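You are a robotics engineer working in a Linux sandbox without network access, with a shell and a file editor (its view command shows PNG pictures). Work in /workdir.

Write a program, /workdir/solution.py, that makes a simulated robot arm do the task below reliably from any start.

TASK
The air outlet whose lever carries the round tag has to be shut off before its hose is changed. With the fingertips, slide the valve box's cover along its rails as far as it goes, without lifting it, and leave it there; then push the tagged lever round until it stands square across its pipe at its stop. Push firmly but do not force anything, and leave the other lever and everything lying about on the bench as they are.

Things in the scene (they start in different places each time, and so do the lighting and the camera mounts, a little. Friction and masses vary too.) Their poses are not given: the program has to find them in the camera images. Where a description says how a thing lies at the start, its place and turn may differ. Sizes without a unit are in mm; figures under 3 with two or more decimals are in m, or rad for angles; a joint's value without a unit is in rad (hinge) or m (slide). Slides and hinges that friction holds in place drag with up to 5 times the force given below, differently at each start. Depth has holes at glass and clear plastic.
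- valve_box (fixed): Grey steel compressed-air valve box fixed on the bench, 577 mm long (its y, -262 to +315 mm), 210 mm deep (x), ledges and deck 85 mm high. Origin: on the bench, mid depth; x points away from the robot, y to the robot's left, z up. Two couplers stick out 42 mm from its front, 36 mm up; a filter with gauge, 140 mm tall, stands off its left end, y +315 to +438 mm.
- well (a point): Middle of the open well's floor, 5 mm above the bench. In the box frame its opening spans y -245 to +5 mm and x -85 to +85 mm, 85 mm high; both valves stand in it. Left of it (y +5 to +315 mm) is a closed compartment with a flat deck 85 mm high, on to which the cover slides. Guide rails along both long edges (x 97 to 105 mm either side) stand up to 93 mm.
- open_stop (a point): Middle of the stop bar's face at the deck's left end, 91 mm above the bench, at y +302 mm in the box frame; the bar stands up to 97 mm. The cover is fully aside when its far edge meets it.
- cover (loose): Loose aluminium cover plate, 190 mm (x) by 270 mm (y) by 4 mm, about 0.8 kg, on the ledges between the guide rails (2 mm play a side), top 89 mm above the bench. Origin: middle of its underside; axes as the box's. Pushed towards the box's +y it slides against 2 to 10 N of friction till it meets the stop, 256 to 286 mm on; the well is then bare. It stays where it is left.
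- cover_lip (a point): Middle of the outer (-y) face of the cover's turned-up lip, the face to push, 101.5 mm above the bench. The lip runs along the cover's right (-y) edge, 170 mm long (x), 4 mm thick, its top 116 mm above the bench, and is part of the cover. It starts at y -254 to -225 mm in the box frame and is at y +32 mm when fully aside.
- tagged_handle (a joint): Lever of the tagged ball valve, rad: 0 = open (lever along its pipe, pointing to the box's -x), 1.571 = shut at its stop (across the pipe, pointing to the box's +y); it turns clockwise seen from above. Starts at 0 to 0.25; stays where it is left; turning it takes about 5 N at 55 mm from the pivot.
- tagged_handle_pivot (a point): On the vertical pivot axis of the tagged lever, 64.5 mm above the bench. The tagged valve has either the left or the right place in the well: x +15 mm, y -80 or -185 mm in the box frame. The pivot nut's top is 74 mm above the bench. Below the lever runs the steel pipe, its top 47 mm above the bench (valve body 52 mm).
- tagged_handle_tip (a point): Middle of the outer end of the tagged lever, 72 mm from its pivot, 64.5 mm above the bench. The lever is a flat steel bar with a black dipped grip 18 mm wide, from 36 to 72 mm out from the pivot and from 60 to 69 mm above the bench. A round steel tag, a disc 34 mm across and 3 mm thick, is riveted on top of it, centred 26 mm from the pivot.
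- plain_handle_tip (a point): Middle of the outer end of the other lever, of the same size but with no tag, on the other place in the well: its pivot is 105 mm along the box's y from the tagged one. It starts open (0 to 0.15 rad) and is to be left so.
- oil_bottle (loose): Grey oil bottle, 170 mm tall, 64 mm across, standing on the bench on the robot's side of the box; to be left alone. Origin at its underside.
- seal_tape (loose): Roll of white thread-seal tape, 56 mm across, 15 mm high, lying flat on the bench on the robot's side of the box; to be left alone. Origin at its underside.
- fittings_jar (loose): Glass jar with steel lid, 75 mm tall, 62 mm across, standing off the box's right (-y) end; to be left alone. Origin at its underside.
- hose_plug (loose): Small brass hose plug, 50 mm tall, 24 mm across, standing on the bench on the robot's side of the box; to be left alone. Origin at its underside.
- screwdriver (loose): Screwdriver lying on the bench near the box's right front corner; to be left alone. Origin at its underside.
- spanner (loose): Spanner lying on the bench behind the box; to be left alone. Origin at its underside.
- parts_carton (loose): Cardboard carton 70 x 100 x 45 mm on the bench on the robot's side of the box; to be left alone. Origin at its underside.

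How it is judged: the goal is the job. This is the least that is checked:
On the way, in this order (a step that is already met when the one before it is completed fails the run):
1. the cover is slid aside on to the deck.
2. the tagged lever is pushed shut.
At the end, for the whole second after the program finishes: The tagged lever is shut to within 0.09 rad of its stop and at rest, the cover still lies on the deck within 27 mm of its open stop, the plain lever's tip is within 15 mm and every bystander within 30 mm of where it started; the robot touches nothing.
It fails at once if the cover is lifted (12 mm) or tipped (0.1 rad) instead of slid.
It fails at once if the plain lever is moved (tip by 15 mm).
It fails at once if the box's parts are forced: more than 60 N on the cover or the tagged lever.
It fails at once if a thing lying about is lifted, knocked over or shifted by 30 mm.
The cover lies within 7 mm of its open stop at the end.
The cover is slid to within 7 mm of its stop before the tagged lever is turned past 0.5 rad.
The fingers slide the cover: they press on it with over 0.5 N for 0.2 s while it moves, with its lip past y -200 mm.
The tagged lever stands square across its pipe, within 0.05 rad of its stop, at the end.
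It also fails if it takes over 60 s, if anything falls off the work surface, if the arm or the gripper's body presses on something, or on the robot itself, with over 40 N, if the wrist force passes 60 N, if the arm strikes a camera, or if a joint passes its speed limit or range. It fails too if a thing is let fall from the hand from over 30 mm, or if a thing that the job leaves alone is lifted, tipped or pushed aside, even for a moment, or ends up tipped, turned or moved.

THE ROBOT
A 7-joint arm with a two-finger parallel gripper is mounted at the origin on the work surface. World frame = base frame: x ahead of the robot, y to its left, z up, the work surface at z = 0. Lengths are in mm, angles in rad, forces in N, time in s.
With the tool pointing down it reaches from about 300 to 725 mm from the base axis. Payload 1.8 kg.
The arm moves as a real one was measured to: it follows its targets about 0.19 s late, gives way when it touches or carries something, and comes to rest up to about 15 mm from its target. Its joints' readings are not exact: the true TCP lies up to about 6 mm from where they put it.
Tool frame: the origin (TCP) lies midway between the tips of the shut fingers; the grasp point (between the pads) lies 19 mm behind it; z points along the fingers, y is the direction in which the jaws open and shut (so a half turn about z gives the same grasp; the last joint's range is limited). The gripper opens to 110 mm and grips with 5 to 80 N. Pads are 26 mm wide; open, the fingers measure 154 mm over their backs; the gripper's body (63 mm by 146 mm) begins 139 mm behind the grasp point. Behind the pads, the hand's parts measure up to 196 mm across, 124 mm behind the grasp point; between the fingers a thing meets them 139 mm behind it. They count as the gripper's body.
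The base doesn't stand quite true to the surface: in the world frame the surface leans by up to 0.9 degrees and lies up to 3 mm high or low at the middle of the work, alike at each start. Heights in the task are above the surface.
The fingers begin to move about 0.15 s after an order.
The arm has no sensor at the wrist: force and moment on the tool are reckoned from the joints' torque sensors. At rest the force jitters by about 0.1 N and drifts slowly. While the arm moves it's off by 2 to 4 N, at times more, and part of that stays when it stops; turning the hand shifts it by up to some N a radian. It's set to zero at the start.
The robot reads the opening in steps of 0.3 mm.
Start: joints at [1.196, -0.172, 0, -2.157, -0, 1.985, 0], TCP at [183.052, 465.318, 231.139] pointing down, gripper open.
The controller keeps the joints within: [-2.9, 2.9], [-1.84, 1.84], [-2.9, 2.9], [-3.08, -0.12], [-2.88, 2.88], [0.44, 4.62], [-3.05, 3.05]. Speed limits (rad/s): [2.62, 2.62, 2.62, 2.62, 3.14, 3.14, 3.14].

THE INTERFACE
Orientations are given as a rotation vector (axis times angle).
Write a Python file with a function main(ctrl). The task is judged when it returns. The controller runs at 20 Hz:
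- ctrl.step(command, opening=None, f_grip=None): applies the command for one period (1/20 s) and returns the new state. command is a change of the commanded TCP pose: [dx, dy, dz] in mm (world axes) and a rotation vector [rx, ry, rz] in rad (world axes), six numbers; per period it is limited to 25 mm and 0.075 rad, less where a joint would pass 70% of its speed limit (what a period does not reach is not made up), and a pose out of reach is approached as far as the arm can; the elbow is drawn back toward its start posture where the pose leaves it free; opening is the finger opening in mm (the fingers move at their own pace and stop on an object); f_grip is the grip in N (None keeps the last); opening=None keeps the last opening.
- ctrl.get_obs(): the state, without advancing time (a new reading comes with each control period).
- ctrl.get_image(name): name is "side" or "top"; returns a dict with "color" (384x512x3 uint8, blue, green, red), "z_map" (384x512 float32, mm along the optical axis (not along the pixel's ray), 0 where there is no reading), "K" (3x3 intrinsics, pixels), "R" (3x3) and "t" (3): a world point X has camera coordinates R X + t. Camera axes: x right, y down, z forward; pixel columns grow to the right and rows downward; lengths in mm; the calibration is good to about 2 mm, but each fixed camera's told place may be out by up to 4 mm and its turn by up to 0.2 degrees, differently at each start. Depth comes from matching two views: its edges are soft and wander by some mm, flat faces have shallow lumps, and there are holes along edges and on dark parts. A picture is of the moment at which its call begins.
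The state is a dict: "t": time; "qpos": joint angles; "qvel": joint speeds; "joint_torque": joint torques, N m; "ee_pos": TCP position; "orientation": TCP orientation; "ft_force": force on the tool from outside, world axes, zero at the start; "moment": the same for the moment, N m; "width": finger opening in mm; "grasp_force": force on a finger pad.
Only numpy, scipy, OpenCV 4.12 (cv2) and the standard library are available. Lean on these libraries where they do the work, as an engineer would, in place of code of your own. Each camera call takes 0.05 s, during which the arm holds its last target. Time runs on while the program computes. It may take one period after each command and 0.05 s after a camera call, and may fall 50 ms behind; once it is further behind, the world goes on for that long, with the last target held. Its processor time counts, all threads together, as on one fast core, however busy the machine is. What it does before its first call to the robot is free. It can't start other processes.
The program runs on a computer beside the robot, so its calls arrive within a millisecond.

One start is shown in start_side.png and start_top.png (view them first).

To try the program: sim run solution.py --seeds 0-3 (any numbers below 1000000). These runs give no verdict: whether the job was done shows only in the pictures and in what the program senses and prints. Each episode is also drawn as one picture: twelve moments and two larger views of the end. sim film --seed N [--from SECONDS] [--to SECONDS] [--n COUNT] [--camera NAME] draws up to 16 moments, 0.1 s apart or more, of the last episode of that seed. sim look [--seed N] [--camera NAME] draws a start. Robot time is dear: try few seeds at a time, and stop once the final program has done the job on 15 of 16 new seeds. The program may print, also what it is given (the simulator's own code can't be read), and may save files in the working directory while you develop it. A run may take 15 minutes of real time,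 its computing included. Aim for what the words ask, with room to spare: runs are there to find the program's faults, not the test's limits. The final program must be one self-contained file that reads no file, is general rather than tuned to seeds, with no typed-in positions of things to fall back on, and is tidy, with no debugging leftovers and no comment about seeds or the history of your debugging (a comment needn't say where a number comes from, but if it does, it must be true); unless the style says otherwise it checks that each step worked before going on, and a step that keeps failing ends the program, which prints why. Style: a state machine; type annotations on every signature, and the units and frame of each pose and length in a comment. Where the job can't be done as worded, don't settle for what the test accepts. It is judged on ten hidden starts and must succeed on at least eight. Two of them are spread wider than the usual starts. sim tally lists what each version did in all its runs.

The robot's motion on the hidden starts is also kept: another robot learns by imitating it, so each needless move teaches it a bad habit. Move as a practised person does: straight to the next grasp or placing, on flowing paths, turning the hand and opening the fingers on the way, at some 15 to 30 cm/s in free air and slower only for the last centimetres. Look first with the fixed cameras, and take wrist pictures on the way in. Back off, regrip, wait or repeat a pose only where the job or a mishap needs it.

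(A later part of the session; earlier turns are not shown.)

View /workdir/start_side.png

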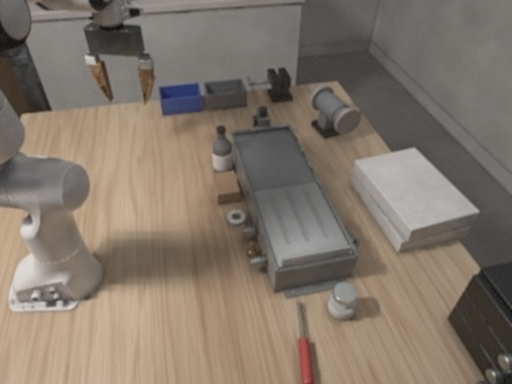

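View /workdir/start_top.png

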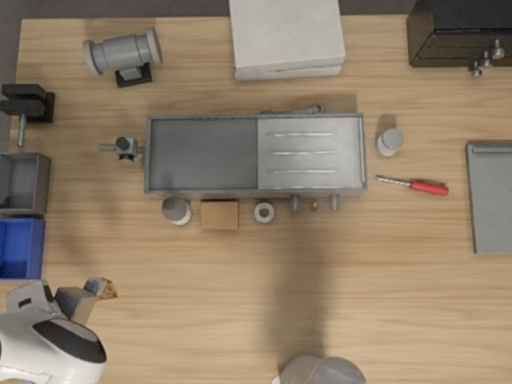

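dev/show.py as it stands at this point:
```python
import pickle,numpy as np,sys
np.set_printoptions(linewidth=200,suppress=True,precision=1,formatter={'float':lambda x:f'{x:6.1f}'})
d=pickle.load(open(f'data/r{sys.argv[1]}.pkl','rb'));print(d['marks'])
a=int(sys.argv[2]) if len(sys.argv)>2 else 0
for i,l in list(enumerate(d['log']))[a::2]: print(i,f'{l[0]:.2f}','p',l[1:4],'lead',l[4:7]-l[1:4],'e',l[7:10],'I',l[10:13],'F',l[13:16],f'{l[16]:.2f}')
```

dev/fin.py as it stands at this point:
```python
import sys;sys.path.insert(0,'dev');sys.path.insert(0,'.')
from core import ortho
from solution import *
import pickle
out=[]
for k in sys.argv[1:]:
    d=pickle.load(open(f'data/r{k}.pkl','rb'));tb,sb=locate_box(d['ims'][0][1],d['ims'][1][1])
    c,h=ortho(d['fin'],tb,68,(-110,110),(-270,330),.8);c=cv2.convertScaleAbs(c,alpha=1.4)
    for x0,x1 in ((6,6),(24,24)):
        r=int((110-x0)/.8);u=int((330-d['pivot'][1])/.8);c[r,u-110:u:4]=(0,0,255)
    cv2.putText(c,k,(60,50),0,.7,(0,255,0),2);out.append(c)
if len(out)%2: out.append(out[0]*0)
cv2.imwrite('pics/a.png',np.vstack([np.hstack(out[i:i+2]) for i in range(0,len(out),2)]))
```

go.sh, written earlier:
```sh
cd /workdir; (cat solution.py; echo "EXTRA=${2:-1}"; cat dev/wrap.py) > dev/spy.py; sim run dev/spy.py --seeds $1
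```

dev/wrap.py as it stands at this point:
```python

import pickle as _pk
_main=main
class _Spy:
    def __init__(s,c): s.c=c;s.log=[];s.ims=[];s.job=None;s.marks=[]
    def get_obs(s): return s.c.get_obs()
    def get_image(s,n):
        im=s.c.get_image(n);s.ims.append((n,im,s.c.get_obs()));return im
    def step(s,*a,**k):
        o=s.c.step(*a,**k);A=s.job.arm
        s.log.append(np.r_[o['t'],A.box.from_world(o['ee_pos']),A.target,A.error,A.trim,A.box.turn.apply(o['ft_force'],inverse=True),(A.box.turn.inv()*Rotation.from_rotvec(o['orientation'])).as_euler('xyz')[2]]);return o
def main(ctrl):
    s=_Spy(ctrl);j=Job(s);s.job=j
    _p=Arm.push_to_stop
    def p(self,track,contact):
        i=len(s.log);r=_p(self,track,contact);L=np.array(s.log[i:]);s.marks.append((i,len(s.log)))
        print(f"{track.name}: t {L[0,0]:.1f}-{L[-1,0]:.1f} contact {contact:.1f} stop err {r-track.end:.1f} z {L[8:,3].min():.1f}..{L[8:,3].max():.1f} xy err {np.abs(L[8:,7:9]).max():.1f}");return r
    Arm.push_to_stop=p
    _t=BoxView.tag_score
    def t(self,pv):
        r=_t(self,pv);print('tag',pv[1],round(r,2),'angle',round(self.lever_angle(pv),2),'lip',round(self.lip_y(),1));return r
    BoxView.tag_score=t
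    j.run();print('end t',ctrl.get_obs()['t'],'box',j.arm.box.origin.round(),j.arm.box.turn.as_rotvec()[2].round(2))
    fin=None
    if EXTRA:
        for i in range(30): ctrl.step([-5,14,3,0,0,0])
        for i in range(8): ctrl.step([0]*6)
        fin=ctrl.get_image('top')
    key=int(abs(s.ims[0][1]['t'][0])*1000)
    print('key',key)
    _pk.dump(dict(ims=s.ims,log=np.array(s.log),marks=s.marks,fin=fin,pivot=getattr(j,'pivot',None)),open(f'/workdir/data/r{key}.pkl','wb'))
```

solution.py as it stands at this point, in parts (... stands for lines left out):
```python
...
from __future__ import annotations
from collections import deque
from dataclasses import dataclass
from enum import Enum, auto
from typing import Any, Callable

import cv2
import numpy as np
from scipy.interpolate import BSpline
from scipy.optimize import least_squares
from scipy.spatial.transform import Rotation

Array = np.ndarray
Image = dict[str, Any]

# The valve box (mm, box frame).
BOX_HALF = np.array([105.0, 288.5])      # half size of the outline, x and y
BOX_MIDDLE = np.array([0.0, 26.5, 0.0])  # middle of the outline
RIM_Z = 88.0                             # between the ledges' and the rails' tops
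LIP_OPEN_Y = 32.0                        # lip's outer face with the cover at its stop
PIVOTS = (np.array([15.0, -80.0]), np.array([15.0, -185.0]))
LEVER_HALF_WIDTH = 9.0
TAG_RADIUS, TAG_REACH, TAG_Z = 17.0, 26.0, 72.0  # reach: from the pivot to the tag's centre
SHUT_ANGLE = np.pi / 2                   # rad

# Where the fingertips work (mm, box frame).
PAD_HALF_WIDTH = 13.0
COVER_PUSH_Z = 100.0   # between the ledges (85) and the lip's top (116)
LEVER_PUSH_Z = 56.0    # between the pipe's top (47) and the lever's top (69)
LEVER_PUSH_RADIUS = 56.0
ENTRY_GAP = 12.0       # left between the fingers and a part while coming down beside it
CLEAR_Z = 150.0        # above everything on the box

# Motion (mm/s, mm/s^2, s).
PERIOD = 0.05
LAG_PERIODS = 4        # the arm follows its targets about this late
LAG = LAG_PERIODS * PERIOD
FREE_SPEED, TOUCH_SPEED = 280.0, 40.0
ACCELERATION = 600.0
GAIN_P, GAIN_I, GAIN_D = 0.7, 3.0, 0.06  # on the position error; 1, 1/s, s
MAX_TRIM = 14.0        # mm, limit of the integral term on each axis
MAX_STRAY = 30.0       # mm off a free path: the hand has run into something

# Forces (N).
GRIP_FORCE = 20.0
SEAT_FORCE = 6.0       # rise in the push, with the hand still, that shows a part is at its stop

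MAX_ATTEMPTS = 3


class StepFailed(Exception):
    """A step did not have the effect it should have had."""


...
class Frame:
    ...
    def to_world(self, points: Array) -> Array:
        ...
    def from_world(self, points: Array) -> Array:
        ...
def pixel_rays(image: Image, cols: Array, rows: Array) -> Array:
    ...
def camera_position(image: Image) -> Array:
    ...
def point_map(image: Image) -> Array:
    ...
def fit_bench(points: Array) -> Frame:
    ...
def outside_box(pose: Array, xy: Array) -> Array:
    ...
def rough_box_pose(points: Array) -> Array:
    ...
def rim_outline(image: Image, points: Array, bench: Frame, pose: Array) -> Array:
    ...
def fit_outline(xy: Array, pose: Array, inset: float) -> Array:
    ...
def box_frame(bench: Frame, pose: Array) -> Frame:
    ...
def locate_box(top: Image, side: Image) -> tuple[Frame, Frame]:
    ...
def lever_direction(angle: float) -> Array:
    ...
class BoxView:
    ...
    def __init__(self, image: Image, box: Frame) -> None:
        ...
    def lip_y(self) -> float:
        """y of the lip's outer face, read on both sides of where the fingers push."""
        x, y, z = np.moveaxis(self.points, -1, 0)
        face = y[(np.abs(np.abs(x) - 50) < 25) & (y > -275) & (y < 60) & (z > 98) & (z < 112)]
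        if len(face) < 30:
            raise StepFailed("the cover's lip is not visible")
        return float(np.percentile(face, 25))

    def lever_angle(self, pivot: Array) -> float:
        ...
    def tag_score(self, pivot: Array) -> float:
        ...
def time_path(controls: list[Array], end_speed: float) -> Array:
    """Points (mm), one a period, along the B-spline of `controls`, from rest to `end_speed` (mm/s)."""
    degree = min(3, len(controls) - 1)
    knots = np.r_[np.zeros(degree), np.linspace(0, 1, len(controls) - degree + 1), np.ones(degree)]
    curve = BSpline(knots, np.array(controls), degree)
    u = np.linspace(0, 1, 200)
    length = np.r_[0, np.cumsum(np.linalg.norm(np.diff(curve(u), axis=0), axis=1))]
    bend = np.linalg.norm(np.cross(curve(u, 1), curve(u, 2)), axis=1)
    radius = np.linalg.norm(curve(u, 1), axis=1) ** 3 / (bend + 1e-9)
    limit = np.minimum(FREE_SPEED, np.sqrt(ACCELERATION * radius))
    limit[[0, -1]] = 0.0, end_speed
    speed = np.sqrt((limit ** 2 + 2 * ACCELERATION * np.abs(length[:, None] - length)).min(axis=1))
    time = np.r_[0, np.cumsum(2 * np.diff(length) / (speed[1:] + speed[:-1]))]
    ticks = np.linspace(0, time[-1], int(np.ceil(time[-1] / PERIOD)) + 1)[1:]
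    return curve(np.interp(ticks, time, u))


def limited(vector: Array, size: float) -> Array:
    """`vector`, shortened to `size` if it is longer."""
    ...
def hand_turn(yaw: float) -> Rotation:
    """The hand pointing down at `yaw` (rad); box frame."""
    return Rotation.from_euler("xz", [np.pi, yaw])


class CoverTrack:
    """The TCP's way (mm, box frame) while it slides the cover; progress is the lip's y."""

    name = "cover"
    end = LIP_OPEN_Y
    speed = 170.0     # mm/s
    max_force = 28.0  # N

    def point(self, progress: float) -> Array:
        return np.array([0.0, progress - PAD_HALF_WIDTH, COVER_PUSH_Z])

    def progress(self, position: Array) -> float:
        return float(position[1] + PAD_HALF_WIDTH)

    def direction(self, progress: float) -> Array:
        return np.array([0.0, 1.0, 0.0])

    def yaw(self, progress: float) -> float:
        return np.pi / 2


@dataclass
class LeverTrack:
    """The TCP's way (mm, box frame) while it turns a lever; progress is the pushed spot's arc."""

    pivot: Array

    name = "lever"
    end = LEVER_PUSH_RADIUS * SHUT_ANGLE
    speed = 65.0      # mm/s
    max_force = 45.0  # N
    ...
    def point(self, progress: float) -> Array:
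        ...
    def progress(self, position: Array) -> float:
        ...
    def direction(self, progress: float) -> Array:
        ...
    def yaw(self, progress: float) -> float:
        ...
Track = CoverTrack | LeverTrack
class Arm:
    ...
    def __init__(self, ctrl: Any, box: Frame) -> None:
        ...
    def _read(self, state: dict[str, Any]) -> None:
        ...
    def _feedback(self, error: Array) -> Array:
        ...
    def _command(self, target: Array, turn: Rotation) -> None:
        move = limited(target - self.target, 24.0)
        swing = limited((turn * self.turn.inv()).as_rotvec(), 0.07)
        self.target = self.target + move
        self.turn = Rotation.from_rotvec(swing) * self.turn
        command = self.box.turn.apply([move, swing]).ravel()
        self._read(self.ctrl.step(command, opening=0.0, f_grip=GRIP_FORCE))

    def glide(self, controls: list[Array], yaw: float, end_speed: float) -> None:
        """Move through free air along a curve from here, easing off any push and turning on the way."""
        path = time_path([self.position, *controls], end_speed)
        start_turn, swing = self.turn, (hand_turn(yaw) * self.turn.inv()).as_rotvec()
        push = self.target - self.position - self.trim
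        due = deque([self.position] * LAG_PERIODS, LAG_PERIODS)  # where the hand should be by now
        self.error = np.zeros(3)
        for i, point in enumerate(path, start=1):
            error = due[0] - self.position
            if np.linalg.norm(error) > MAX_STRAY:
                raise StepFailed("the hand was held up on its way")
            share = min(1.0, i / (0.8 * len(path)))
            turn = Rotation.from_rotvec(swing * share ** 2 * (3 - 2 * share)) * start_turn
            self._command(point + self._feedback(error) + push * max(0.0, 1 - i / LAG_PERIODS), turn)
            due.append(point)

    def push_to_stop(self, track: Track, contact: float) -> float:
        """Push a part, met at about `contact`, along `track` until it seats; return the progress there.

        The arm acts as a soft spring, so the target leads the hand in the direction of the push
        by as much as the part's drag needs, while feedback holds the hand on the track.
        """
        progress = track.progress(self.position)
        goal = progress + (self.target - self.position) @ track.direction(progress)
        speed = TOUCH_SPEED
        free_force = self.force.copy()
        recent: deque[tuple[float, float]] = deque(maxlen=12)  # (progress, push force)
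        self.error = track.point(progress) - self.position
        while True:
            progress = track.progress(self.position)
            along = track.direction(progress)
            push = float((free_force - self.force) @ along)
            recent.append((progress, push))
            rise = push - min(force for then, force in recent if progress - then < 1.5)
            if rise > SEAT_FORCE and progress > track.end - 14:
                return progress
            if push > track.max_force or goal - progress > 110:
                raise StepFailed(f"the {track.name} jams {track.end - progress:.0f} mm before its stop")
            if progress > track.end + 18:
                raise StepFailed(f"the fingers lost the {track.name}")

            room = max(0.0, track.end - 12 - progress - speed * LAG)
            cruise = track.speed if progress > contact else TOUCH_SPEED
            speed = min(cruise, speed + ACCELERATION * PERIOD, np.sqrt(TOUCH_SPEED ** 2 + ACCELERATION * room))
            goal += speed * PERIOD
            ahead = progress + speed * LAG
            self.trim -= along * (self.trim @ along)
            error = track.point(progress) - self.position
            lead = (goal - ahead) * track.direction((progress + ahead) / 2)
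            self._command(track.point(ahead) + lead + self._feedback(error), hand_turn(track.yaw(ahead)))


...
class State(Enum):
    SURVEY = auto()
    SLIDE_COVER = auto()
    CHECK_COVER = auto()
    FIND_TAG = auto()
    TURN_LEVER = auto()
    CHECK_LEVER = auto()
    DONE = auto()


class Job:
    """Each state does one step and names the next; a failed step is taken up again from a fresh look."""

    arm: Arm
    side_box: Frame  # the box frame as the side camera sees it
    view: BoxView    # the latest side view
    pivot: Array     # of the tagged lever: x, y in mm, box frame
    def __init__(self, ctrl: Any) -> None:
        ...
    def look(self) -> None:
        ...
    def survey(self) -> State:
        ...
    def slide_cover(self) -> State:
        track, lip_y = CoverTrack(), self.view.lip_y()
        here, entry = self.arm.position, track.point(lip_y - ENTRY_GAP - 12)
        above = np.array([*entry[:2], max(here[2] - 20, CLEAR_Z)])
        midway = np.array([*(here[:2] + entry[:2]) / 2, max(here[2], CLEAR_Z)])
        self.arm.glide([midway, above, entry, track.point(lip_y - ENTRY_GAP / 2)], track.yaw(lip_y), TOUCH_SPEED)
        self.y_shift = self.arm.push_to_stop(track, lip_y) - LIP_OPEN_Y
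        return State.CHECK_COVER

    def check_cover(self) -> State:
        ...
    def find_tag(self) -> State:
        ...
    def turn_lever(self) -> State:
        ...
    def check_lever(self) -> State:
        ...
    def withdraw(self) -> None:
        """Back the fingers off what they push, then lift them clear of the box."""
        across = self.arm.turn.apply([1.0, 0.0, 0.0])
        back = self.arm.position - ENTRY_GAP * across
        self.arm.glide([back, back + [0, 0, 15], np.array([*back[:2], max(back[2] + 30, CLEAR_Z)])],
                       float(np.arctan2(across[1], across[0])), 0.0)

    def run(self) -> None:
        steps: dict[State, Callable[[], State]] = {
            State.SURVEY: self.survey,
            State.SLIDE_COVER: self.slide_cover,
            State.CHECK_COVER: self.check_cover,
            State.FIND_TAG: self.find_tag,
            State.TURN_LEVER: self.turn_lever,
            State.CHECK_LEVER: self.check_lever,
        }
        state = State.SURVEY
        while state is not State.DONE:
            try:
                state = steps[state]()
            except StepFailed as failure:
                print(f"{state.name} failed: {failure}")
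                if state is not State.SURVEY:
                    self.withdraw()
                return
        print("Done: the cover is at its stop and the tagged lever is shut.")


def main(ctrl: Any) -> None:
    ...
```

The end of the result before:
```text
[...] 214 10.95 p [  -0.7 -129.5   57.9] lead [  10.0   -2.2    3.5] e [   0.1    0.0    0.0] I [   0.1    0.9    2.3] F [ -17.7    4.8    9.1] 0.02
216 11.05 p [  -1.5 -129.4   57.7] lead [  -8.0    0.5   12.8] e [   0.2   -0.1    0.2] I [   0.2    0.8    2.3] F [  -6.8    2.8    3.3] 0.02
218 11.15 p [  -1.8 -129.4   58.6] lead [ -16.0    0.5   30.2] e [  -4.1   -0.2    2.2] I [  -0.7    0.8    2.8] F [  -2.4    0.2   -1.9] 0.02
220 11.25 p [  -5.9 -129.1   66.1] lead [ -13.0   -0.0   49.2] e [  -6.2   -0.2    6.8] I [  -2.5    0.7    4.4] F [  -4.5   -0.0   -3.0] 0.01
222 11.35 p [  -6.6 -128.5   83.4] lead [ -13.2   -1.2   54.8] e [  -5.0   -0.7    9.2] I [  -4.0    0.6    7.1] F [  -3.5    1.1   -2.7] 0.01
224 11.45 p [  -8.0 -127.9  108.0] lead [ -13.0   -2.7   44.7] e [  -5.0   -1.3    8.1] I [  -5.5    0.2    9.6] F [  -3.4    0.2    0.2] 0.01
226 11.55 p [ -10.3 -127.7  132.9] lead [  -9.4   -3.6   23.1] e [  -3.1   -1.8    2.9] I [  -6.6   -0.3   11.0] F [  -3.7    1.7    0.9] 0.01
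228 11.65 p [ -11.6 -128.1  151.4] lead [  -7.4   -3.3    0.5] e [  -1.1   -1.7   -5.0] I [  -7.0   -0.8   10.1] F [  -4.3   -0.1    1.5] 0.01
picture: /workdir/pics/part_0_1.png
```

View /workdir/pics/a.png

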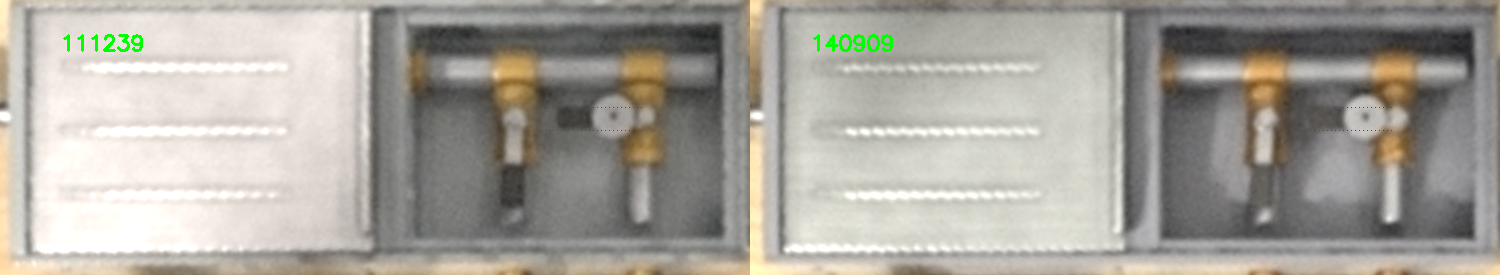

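```bash
cd /workdir; cat > dev/id2.py <<'E'
import pickle,numpy as np,glob
from scipy.signal import savgol_filter as sg
A=[];B=[]
for f in glob.glob('data/r*.pkl'):
    d=pickle.load(open(f,'rb'));L=d['log'];m=d['marks']
    P=L[:,1:4];U=L[:,4:7];V=sg(P,5,3,deriv=1,delta=.05,axis=0);Ac=sg(P,5,3,deriv=2,delta=.05,axis=0)
    idx=[i for i in list(range(5,m[0][0]+10))+list(range(m[0][1]+7,m[1][0]+3))+list(range(m[1][1]+8,len(L)-3))]
    for i in idx: A.append((V[i],Ac[i]));B.append([U[i]-P[i],U[i-1]-P[i],(U[i]+U[i-1])/2-P[i]])
A=np.array(A);B=np.array(B)
for k in range(3):
  for ax in range(3):
    v=A[:,0,ax];X=np.c_[v,A[:,1,ax],np.tanh(v/15),np.ones(len(v))];c=np.linalg.lstsq(X,B[:,k,ax],rcond=None)[0];print(k,ax,c.round(4),np.std(X@c-B[:,k,ax]).round(2))
E
python3 dev/id2.py; python3 dev/show.py 111239 120
```

```text
0 0 [ 0.1651  0.0132  4.1411 -1.4849] 7.64
0 1 [ 0.1594  0.0214  5.2385 -3.0492] 4.87
0 2 [ 0.1743  0.0263  1.5685 -0.067 ] 3.42
1 0 [ 0.113   0.008   4.9179 -1.6922] 7.3
1 1 [ 0.119   0.0146  4.4942 -2.4499] 4.03
1 2 [0.1486 0.0172 1.542  0.6223] 2.3
2 0 [ 0.1391  0.0106  4.5295 -1.5886] 7.43
2 1 [ 0.1392  0.018   4.8664 -2.7495] 4.37
2 2 [0.1615 0.0218 1.5553 0.2777] 2.7
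[(61, 114), (146, 197)]
120 6.25 p [   2.4   11.2   98.4] lead [ -10.6  -33.9    1.1] e [  -1.2   -3.6    0.4] I [  -3.7   -0.8   -1.0] F [  -1.6    1.7   -1.3] 1.57
122 6.35 p [   2.0   -2.1   96.3] lead [ -16.1  -45.0    6.3] e [  -2.9   -5.8    2.3] I [  -4.5   -2.4   -0.5] F [  -0.9    2.8   -0.6] 1.55
124 6.45 p [  -0.3  -23.2   95.4] lead [ -19.7  -50.2    9.8] e [  -3.9   -5.3    4.3] I [  -5.6   -4.1    0.7] F [  -1.6    2.0   -0.9] 1.53
126 6.55 p [  -4.2  -49.1   96.9] lead [ -22.5  -51.3    8.0] e [  -4.5   -3.8    4.3] I [  -6.9   -5.4    2.0] F [  -2.0    0.8   -1.2] 1.51
128 6.65 p [  -9.8  -76.7   99.8] lead [ -22.9  -51.8    2.9] e [  -4.5   -3.5    2.0] I [  -8.3   -6.4    2.8] F [  -0.5    1.0   -0.6] 1.49
130 6.75 p [ -16.5 -105.0  101.5] lead [ -20.9  -49.8   -1.2] e [  -3.2   -2.4   -0.5] I [  -9.3   -7.2    2.8] F [  -1.9    0.7   -0.0] 1.47
132 6.85 p [ -23.4 -133.3  101.1] lead [ -18.5  -45.4   -2.4] e [  -1.6   -0.7   -1.5] I [  -9.9   -7.6    2.4] F [  -1.0    1.1   -1.2] 1.45
134 6.95 p [ -30.2 -160.0   99.1] lead [ -14.4  -38.0   -2.7] e [   0.1    0.2   -0.9] I [ -10.0   -7.5    2.1] F [  -1.9   -1.1    0.1] 1.43
136 7.05 p [ -36.2 -183.2   96.9] lead [  -9.7  -27.7   -5.1] e [   1.6    0.5   -0.4] I [  -9.7   -7.4    1.9] F [  -1.5   -1.0   -0.4] 1.42
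138 7.15 p [ -40.4 -201.2   94.3] lead [  -5.3  -13.7  -10.2] e [   2.9    2.0   -1.1] I [  -8.9   -7.0    1.6] F [  -1.5   -1.0    0.9] 1.41
140 7.25 p [ -42.5 -211.8   90.3] lead [  -2.5   -2.8  -18.0] e [   3.4    3.3   -2.6] I [  -7.9   -6.1    1.0] F [   0.2   -0.7   -1.7] 1.40
142 7.35 p [ -43.6 -215.4   84.4] lead [  -0.5    3.1  -25.6] e [   3.6    4.0   -3.8] I [  -6.8   -4.9   -0.0] F [  -0.1   -1.2   -0.2] 1.40
144 7.45 p [ -44.2 -214.9   75.7] lead [   0.7    6.4  -27.4] e [   4.2    4.1   -6.5] I [  -5.6   -3.7   -1.7] F [   0.6   -1.5   -1.4] 1.40
146 7.55 p [ -44.8 -212.6   64.6] lead [   2.5    8.4  -23.7] e [   5.8    0.5  -14.3] I [  -4.3   -0.4   -5.1] F [  -0.2    1.5   -0.5] 1.41
148 7.65 p [ -45.4 -209.3   53.9] lead [   3.2    9.0   -0.2] e [   5.2    0.2   -3.0] I [  -2.7   -0.1   -6.8] F [   0.1    0.7   -1.7] 1.43
150 7.75 p [ -47.4 -205.3   48.5] lead [   6.4    9.1   10.4] e [   5.0   -0.1    5.8] I [  -1.2    0.0   -5.7] F [  -0.3    1.4   -2.8] 1.46
152 7.85 p [ -45.8 -201.5   49.8] lead [   4.5    9.2    7.9] e [   4.7   -0.4    7.4] I [   0.3   -0.0   -3.4] F [  -0.4    1.0   -0.8] 1.45
154 7.95 p [ -41.6 -198.2   52.8] lead [  -5.2   10.8    2.8] e [  -0.1    0.0    4.7] I [   0.6   -0.1   -1.8] F [  -0.6    0.1   -0.5] 1.41
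156 8.05 p [ -41.5 -196.7   53.1] lead [  -6.4   17.0    3.2] e [  -3.3    0.7    2.7] I [  -0.2    0.0   -0.9] F [  -1.4   -3.2    1.5] 1.35
158 8.15 p [ -42.4 -195.3   52.8] lead [  -2.1   21.5    5.5] e [  -2.4    0.5    3.1] I [  -1.0    0.2   -0.0] F [  -2.1   -4.9    1.4] 1.26
160 8.25 p [ -43.0 -191.0   52.9] lead [  -0.1   23.8    6.2] e [  -2.0    0.5    3.1] I [  -1.6    0.4    0.9] F [  -0.3   -6.6    0.6] 1.19
162 8.35 p [ -43.0 -185.6   53.5] lead [   1.3   25.3    5.9] e [  -2.2    0.8    2.8] I [  -2.2    0.8    1.8] F [   1.0   -6.7   -1.2] 1.14
164 8.45 p [ -42.9 -179.8   54.1] lead [   4.3   25.9    5.7] e [  -2.0    1.0    2.2] I [  -2.7    1.3    2.5] F [   0.9   -5.2   -1.4] 1.07
166 8.55 p [ -42.5 -173.7   54.9] lead [   8.0   25.7    4.7] e [  -1.5    0.9    1.5] I [  -3.0    1.9    3.0] F [   0.7   -4.4   -2.2] 0.99
168 8.65 p [ -41.5 -168.0   55.7] lead [  11.9   25.1    3.5] e [  -0.8    0.6    0.6] I [  -3.1    2.4    3.3] F [   0.6   -5.9   -1.8] 0.89
170 8.75 p [ -39.8 -162.8   55.9] lead [  15.3   24.8    3.3] e [  -0.4    0.4    0.1] I [  -3.0    2.8    3.4] F [   1.4   -4.4   -2.9] 0.80
172 8.85 p [ -37.5 -157.8   55.9] lead [  18.5   24.2    3.7] e [  -0.3    0.3    0.1] I [  -2.9    3.1    3.4] F [   0.1   -4.5   -1.2] 0.71
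174 8.95 p [ -34.5 -152.8   55.9] lead [  21.6   22.8    3.5] e [  -0.2    0.3    0.1] I [  -2.6    3.5    3.4] F [  -1.0   -6.4   -1.3] 0.62
176 9.05 p [ -30.7 -147.9   56.0] lead [  24.4   20.9    3.5] e [  -0.2    0.4    0.1] I [  -2.3    3.8    3.4] F [  -1.1   -5.8   -2.5] 0.52
178 9.15 p [ -26.3 -143.1   56.0] lead [  25.8   17.6    3.5] e [  -0.2    0.3    0.0] I [  -2.0    4.1    3.4] F [   0.2   -3.6   -1.3] 0.43
180 9.25 p [ -21.2 -139.0   56.0] lead [  25.3   14.3    3.5] e [  -0.1    0.4    0.0] I [  -1.5    4.4    3.5] F [   0.0   -4.6   -0.2] 0.35
182 9.35 p [ -16.5 -135.8   56.0] lead [  25.2   12.0    3.5] e [  -0.1    0.6    0.0] I [  -1.1    4.7    3.5] F [   1.7   -3.2   -1.1] 0.28
184 9.45 p [ -12.2 -133.0   56.0] lead [  25.5    9.2    3.4] e [  -0.1    0.5   -0.0] I [  -0.7    4.9    3.5] F [  -0.3   -4.5   -1.3] 0.19
186 9.55 p [  -7.5 -130.6   56.0] lead [  25.4    6.5    3.4] e [  -0.0    0.1   -0.0] I [  -0.3    5.0    3.5] F [   0.5   -4.7   -1.5] 0.10
188 9.65 p [  -3.0 -129.1   56.0] lead [  25.4    4.7    3.4] e [  -0.0   -0.0   -0.0] I [   0.2    5.0    3.5] F [   0.3   -6.5   -0.5] 0.06
190 9.75 p [  -2.4 -128.7   56.1] lead [  29.0    3.7    3.7] e [  -0.0   -0.0    0.2] I [   0.4    5.0    3.5] F [  -2.0   -8.0    0.2] 0.04
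192 9.85 p [  -2.4 -128.7   56.1] lead [  33.0    2.9    3.2] e [  -0.0   -0.1   -0.1] I [   0.4    5.0    3.4] F [  -3.2   -7.6    2.7] 0.03
194 9.95 p [  -2.4 -128.7   56.2] lead [  36.9    2.4    3.0] e [  -0.0   -0.1   -0.2] I [   0.4    5.0    3.4] F [  -4.6   -7.7    3.2] 0.03
196 10.05 p [  -2.3 -128.8   56.3] lead [  40.8    1.8    2.9] e [  -0.0   -0.0   -0.2] I [   0.4    4.9    3.3] F [  -6.6   -7.1    3.2] 0.02
198 10.15 p [  -2.3 -128.8   56.3] lead [  17.6    3.5    3.4] e [  -0.0    0.0   -0.0] I [   0.4    4.9    3.3] F [  -5.9   -6.2    4.4] 0.02
200 10.25 p [  -3.0 -128.8   56.1] lead [  -6.2    5.0    8.9] e [   0.2    0.0    0.1] I [   0.4    4.9    3.4] F [   0.9   -7.1    3.4] 0.02
202 10.35 p [  -3.5 -128.3   56.6] lead [ -12.6    4.2   20.4] e [  -1.9   -0.1    0.3] I [   0.2    4.9    3.4] F [   6.8   -7.6   -0.6] 0.02
204 10.45 p [  -5.5 -126.8   60.9] lead [ -16.2    1.1   39.2] e [  -6.1   -1.2    3.4] I [  -1.4    4.7    4.2] F [   6.3   -5.2   -2.6] 0.01
206 10.55 p [  -6.7 -124.8   72.8] lead [ -15.5   -3.3   54.5] e [  -6.4   -3.0    7.5] I [  -3.3    4.0    6.2] F [   5.9   -5.4   -2.2] 0.01
208 10.65 p [  -9.2 -124.3   93.6] lead [ -13.8   -5.5   53.3] e [  -6.1   -4.5    9.0] I [  -5.2    2.7    8.8] F [   7.9   -6.3   -1.3] 0.01
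210 10.75 p [ -12.9 -124.6  119.3] lead [  -7.8   -5.7   38.6] e [  -3.1   -4.3    7.4] I [  -6.4    1.4   11.3] F [   5.7   -5.8   -0.6] 0.01
212 10.85 p [ -14.5 -125.0  143.3] lead [  -5.2   -6.2   11.6] e [  -0.2   -4.0   -0.6] I [  -6.6    0.1   11.8] F [   5.9   -4.8    1.8] 0.01
```

```bash
cd /workdir; python3 - <<'E'
s=open('solution.py').read()
def rep(a,b):
    global s
    assert s.count(a)==1,a
    s=s.replace(a,b)
def between(a,b,new):
    global s
    i=s.index(a);j=s.index(b,i);s=s[:i]+new+s[j:]
rep("from scipy.optimize","from scipy.ndimage import gaussian_filter1d\nfrom scipy.optimize")
between("CLEAR_Z = 150.0","MAX_ATTEMPTS",'''CLEAR_Z = 140.0        # above the cover's lip
STOP_WINDOW = 16.0     # the arm may feel a stop this far from where the cameras put it

# Motion.
PERIOD = 0.05                            # s
FREE_SPEED, TOUCH_SPEED = 280.0, 40.0    # mm/s
ACCELERATION = 600.0                     # mm/s^2
LAG, INERTIA, DRAG = 0.165, 0.02, 3.5    # the arm trails its target by LAG v + INERTIA a + DRAG; s, s^2, mm
GAIN_P, GAIN_I, GAIN_D = 0.9, 3.0, 0.07  # on the position error; 1, 1/s, s
MAX_TRIM = 14.0                          # mm, limit of the integral term on each axis
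MAX_STRAY = 25.0                         # mm off a free path: the hand has run into something
MAX_LEAD = 115.0                         # mm the target may be ahead of a pushing hand

# Forces (N).
GRIP_FORCE = 20.0
SEAT_FORCE = 6.0       # rise in the push, with the hand still, that shows a part is at its stop

''')
rep("        return float(np.percentile(face, 25))","""        distance = np.abs(face[:, None] - face)
        return float(np.median(face[distance[(distance < 2).sum(axis=1).argmax()] < 3]))""")
rep("    limit[[0, -1]] = 0.0, end_speed\n","""    limit = np.minimum(limit, TOUCH_SPEED + 4.0 * (length[-1] - length))  # ease in over the last 60 mm
    limit[[0, -1]] = 0.0, end_speed
""")
rep("""    ticks = np.linspace(0, time[-1], int(np.ceil(time[-1] / PERIOD)) + 1)[1:]
    return curve(np.interp(ticks, time, u))
""","""    ticks = np.linspace(0, time[-1], int(np.ceil(time[-1] / PERIOD)) + 1)
    points = curve(np.interp(ticks, time, u))
    run_on = points[-1] + np.outer(np.arange(1, 7), points[-1] - points[-2]) * (end_speed > 0)
    padded = np.vstack([points[0], points[0], points, run_on])
    return gaussian_filter1d(padded, 1.3, axis=0, mode="nearest")[:-6 if end_speed > 0 else -3]
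""")
between("    def glide(","    def push_to_stop",'''    def glide(self, controls: list[Array], yaw: float, end_speed: float) -> None:
        """Move through free air on a curve from here (controls: mm, box frame), turning to `yaw` on the way."""
        path = time_path([self.position, *controls], end_speed)
        velocity = np.gradient(path, PERIOD, axis=0)
        acceleration = np.gradient(velocity, PERIOD, axis=0)
        targets = path + LAG * velocity + INERTIA * acceleration + DRAG * np.tanh(velocity / 20)
        start_turn, swing = self.turn, (hand_turn(yaw) * self.turn.inv()).as_rotvec()
        self.error = np.zeros(3)
        for i in range(1, len(path)):
            error = path[i - 1] - self.position
            if np.linalg.norm(error) > MAX_STRAY:
                raise StepFailed("the hand was held up on its way")
            share = min(1.0, i / (0.75 * len(path)))
            turn = Rotation.from_rotvec(swing * share ** 2 * (3 - 2 * share)) * start_turn
            self._command(targets[i] + self._feedback(error), turn)

    def release(self) -> None:
        """Stop pressing: bring the target back to where the hand is."""
        self.trim = np.zeros(3)
        periods = int(np.ceil(np.linalg.norm(self.target - self.position) / 15))
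        for target in np.linspace(self.target, self.position, periods + 1)[1:]:
            self._command(target, self.turn)

''')
rep("""progress > track.end - 14:
                return progress""","""progress > track.end - STOP_WINDOW:
                self.release()
                return progress""")
rep("goal - progress > 110","goal - progress > MAX_LEAD")
rep("track.end + 18","track.end + STOP_WINDOW + 4")
rep("cruise = track.speed if progress > contact else TOUCH_SPEED","cruise = track.speed if goal > contact + 15 else TOUCH_SPEED")
rep("max_force = 45.0","max_force = 48.0")
rep("[midway, above, entry, track.point(lip_y - ENTRY_GAP / 2)]","[midway, above, entry, track.point(lip_y - ENTRY_GAP / 2)]")
between("        state = State.SURVEY\n","def main",'''        state, failures = State.SURVEY, 0
        while state is not State.DONE:
            try:
                state = steps[state]()
            except StepFailed as failure:
                print(f"{state.name} failed: {failure}")
                failures += 1
                if state is not State.SURVEY:
                    self.recover()
                if failures == MAX_ATTEMPTS:
                    print(f"Giving up after {failures} failures.")
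                    return
                state = REDO.get(state, state)
        print("Done: the cover is at its stop and the tagged lever is shut.")


''')
rep("    def run(self)",'''    def recover(self) -> None:
        """Get the hand off the box and look again."""
        self.arm.release()
        if self.arm.position[2] < CLEAR_Z - 15:
            try:
                self.withdraw()
            except StepFailed as failure:
                print(f"Withdrawing failed: {failure}")
                self.arm.release()
        self.look()

    def run(self)''')
rep("class Job:","""REDO = {State.CHECK_COVER: State.SLIDE_COVER, State.CHECK_LEVER: State.TURN_LEVER}


class Job:""")
open('solution.py','w').write(s)
w=open('dev/wrap.py').read()
w=w.replace("z {L[8:,3].min():.1f}..{L[8:,3].max():.1f} xy err {np.abs(L[8:,7:9]).max():.1f}","z {L[:,3].min():.1f}..{L[:,3].max():.1f} xy err {np.abs(L[:,7:9]).max():.1f} maxlead {np.linalg.norm(L[:,4:7]-L[:,1:4],axis=1).max():.0f} glide err {np.abs(np.array(s.log)[(s.marks[0][1] if len(s.marks)>1 else 0):i,7:10]).max(0).round()}")
w=w.replace("    j.run();","    j.run();print('final angle',round(j.view.lever_angle(j.pivot),2));")
open('dev/wrap.py','w').write(w)
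E
bash dev/go.sh 2-5
```

```text
seed 2: ran (15.85 s, 0.05 s of it while the program computed)
  peaks (forces smoothed over 0.04 s; joint_speed as a share of its limit): {'wrist_N': 21.94, 'joint_speed': 0.32}
  printed:
    cover: t 3.5-6.4 contact -241.5 stop err -2.0 z 96.8..103.5 xy err 5.4 maxlead 34 glide err [10.  6.  4.]
    tag -80.0 0.42 angle -0.01 lip 32.8
    tag -185.0 0.89 angle 0.01 lip 32.8
    lever: t 8.2-11.4 contact 0.4 stop err 1.8 z 53.5..55.8 xy err 3.7 maxlead 74 glide err [4. 3. 4.]
    Done: the cover is at its stop and the tagged lever is shut.
    final angle 1.51
    end t 12.6 box [552.  99.   5.] -0.18
    key 99753
seed 3: ran (15.1 s, 0.05 s of it while the program computed)
  peaks (forces smoothed over 0.04 s; joint_speed as a share of its limit): {'wrist_N': 13.61, 'joint_speed': 0.37}
  printed:
    cover: t 3.6-6.4 contact -230.4 stop err -2.0 z 97.2..101.2 xy err 5.6 maxlead 37 glide err [9. 5. 7.]
    tag -80.0 0.38 angle 0.08 lip 33.4
    tag -185.0 0.85 angle 0.14 lip 33.4
    lever: t 8.2-10.7 contact 7.6 stop err 4.5 z 53.2..57.1 xy err 3.3 maxlead 40 glide err [4. 3. 4.]
    Done: the cover is at its stop and the tagged lever is shut.
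    final angle 1.54
    end t 11.85 box [521.  86.   4.] 0.04
    key 125115
seed 4: ran (15.4 s, 0.05 s of it while the program computed)
  peaks (forces smoothed over 0.04 s; joint_speed as a share of its limit): {'wrist_N': 17.03, 'joint_speed': 0.35}
  printed:
    cover: t 3.5-6.2 contact -224.5 stop err -1.5 z 97.2..103.5 xy err 4.2 maxlead 37 glide err [10.  5.  5.]
    tag -80.0 0.29 angle -0.03 lip 33.2
    tag -185.0 0.76 angle -0.0 lip 33.2
    lever: t 8.1-10.9 contact 0.0 stop err 7.7 z 53.6..56.6 xy err 2.9 maxlead 55 glide err [4. 3. 4.]
    Done: the cover is at its stop and the tagged lever is shut.
    final angle 1.53
    end t 12.15 box [551. 109.   0.] -0.19
    key 80962
seed 5: ran (15.05 s)
  peaks (forces smoothed over 0.04 s; joint_speed as a share of its limit): {'wrist_N': 17.56, 'joint_speed': 0.33}
  printed:
    cover: t 3.5-6.3 contact -228.5 stop err -2.2 z 98.1..103.4 xy err 7.1 maxlead 34 glide err [9. 5. 8.]
    tag -80.0 0.75 angle 0.08 lip 31.5
    tag -185.0 0.54 angle 0.02 lip 31.5
    lever: t 7.8-10.6 contact 4.6 stop err 7.5 z 52.9..57.5 xy err 2.8 maxlead 55 glide err [5. 2. 4.]
    Done: the cover is at its stop and the tagged lever is shut.
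    final angle 1.56
    end t 11.8 box [586. 123.   0.] -0.1
    key 117384
seed 2 drawn, picture: /workdir/pics/film_13_2.png
seed 3 drawn, picture: /workdir/pics/film_13_3.png
seed 4 drawn, picture: /workdir/pics/film_13_4.png
seed 5 drawn, picture: /workdir/pics/film_13_5.png
4 run
```

```bash
cd /workdir; python3 dev/fin.py 99753 125115 80962 117384; cat > dev/he.py <<'E'
import sys;sys.path.insert(0,'dev');sys.path.insert(0,'.')
from solution import *
import pickle
rows=[]
for k in sys.argv[1:]:
    d=pickle.load(open(f'data/r{k}.pkl','rb'));tb,sb=locate_box(d['ims'][0][1],d['ims'][1][1])
    box=Frame((tb.origin+sb.origin)/2,Rotation.concatenate([tb.turn,sb.turn]).mean())
    _,im,o=d['ims'][2]
    # tool pose the arm believes, carried into the side camera's world
    pb=box.from_world(o['ee_pos']);Rb=box.turn.inv()*Rotation.from_rotvec(o['orientation'])
    T=Frame(sb.to_world(pb),sb.turn*Rb)
    P=T.from_world(point_map(im)).reshape(-1,3);P=P[(abs(P[:,0])<60)&(abs(P[:,1])<100)&(P[:,2]>-270)&(P[:,2]<-20)]
    a,b=np.meshgrid(np.arange(-100,100,.5),np.arange(-270,20,.5))
    Q=np.stack([np.where(b<-150,-31.5,-13),a,b],-1);c=(T.to_world(Q)@im['R'].T+im['t'])@im['K'].T
    col=cv2.convertScaleAbs(cv2.remap(im['color'],(c[...,0]/c[...,2]).astype('f4'),(c[...,1]/c[...,2]).astype('f4'),cv2.INTER_CUBIC),alpha=1.6)
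    for x in (-73,0,73): col[::4,int((x+100)*2)]=(0,0,255)
    for z in (-158,0): col[int((z+270)*2),::4]=(0,0,255)
    sec=np.full((580,240,3),255,'u1')
    for p in P[abs(abs(P[:,1])-35)<30]: cv2.circle(sec,(int(p[0]*2+120),int((p[2]+270)*2)),1,(255,0,0))
    for x in (-31.5,-13): sec[::2,int(x*2+120)]=(0,0,255)
    for z in range(-260,0,20): sec[int((z+270)*2),::4]=(0,150,0)
    rows.append(np.hstack([col,sec]))
cv2.imwrite('pics/b.png',np.vstack([np.hstack(rows[i:i+3]) for i in (0,3)]))
E
python3 dev/he.py 111239 140909 99753 125115 80962 117384
```

View /workdir/pics/a.png

View /workdir/pics/b.png

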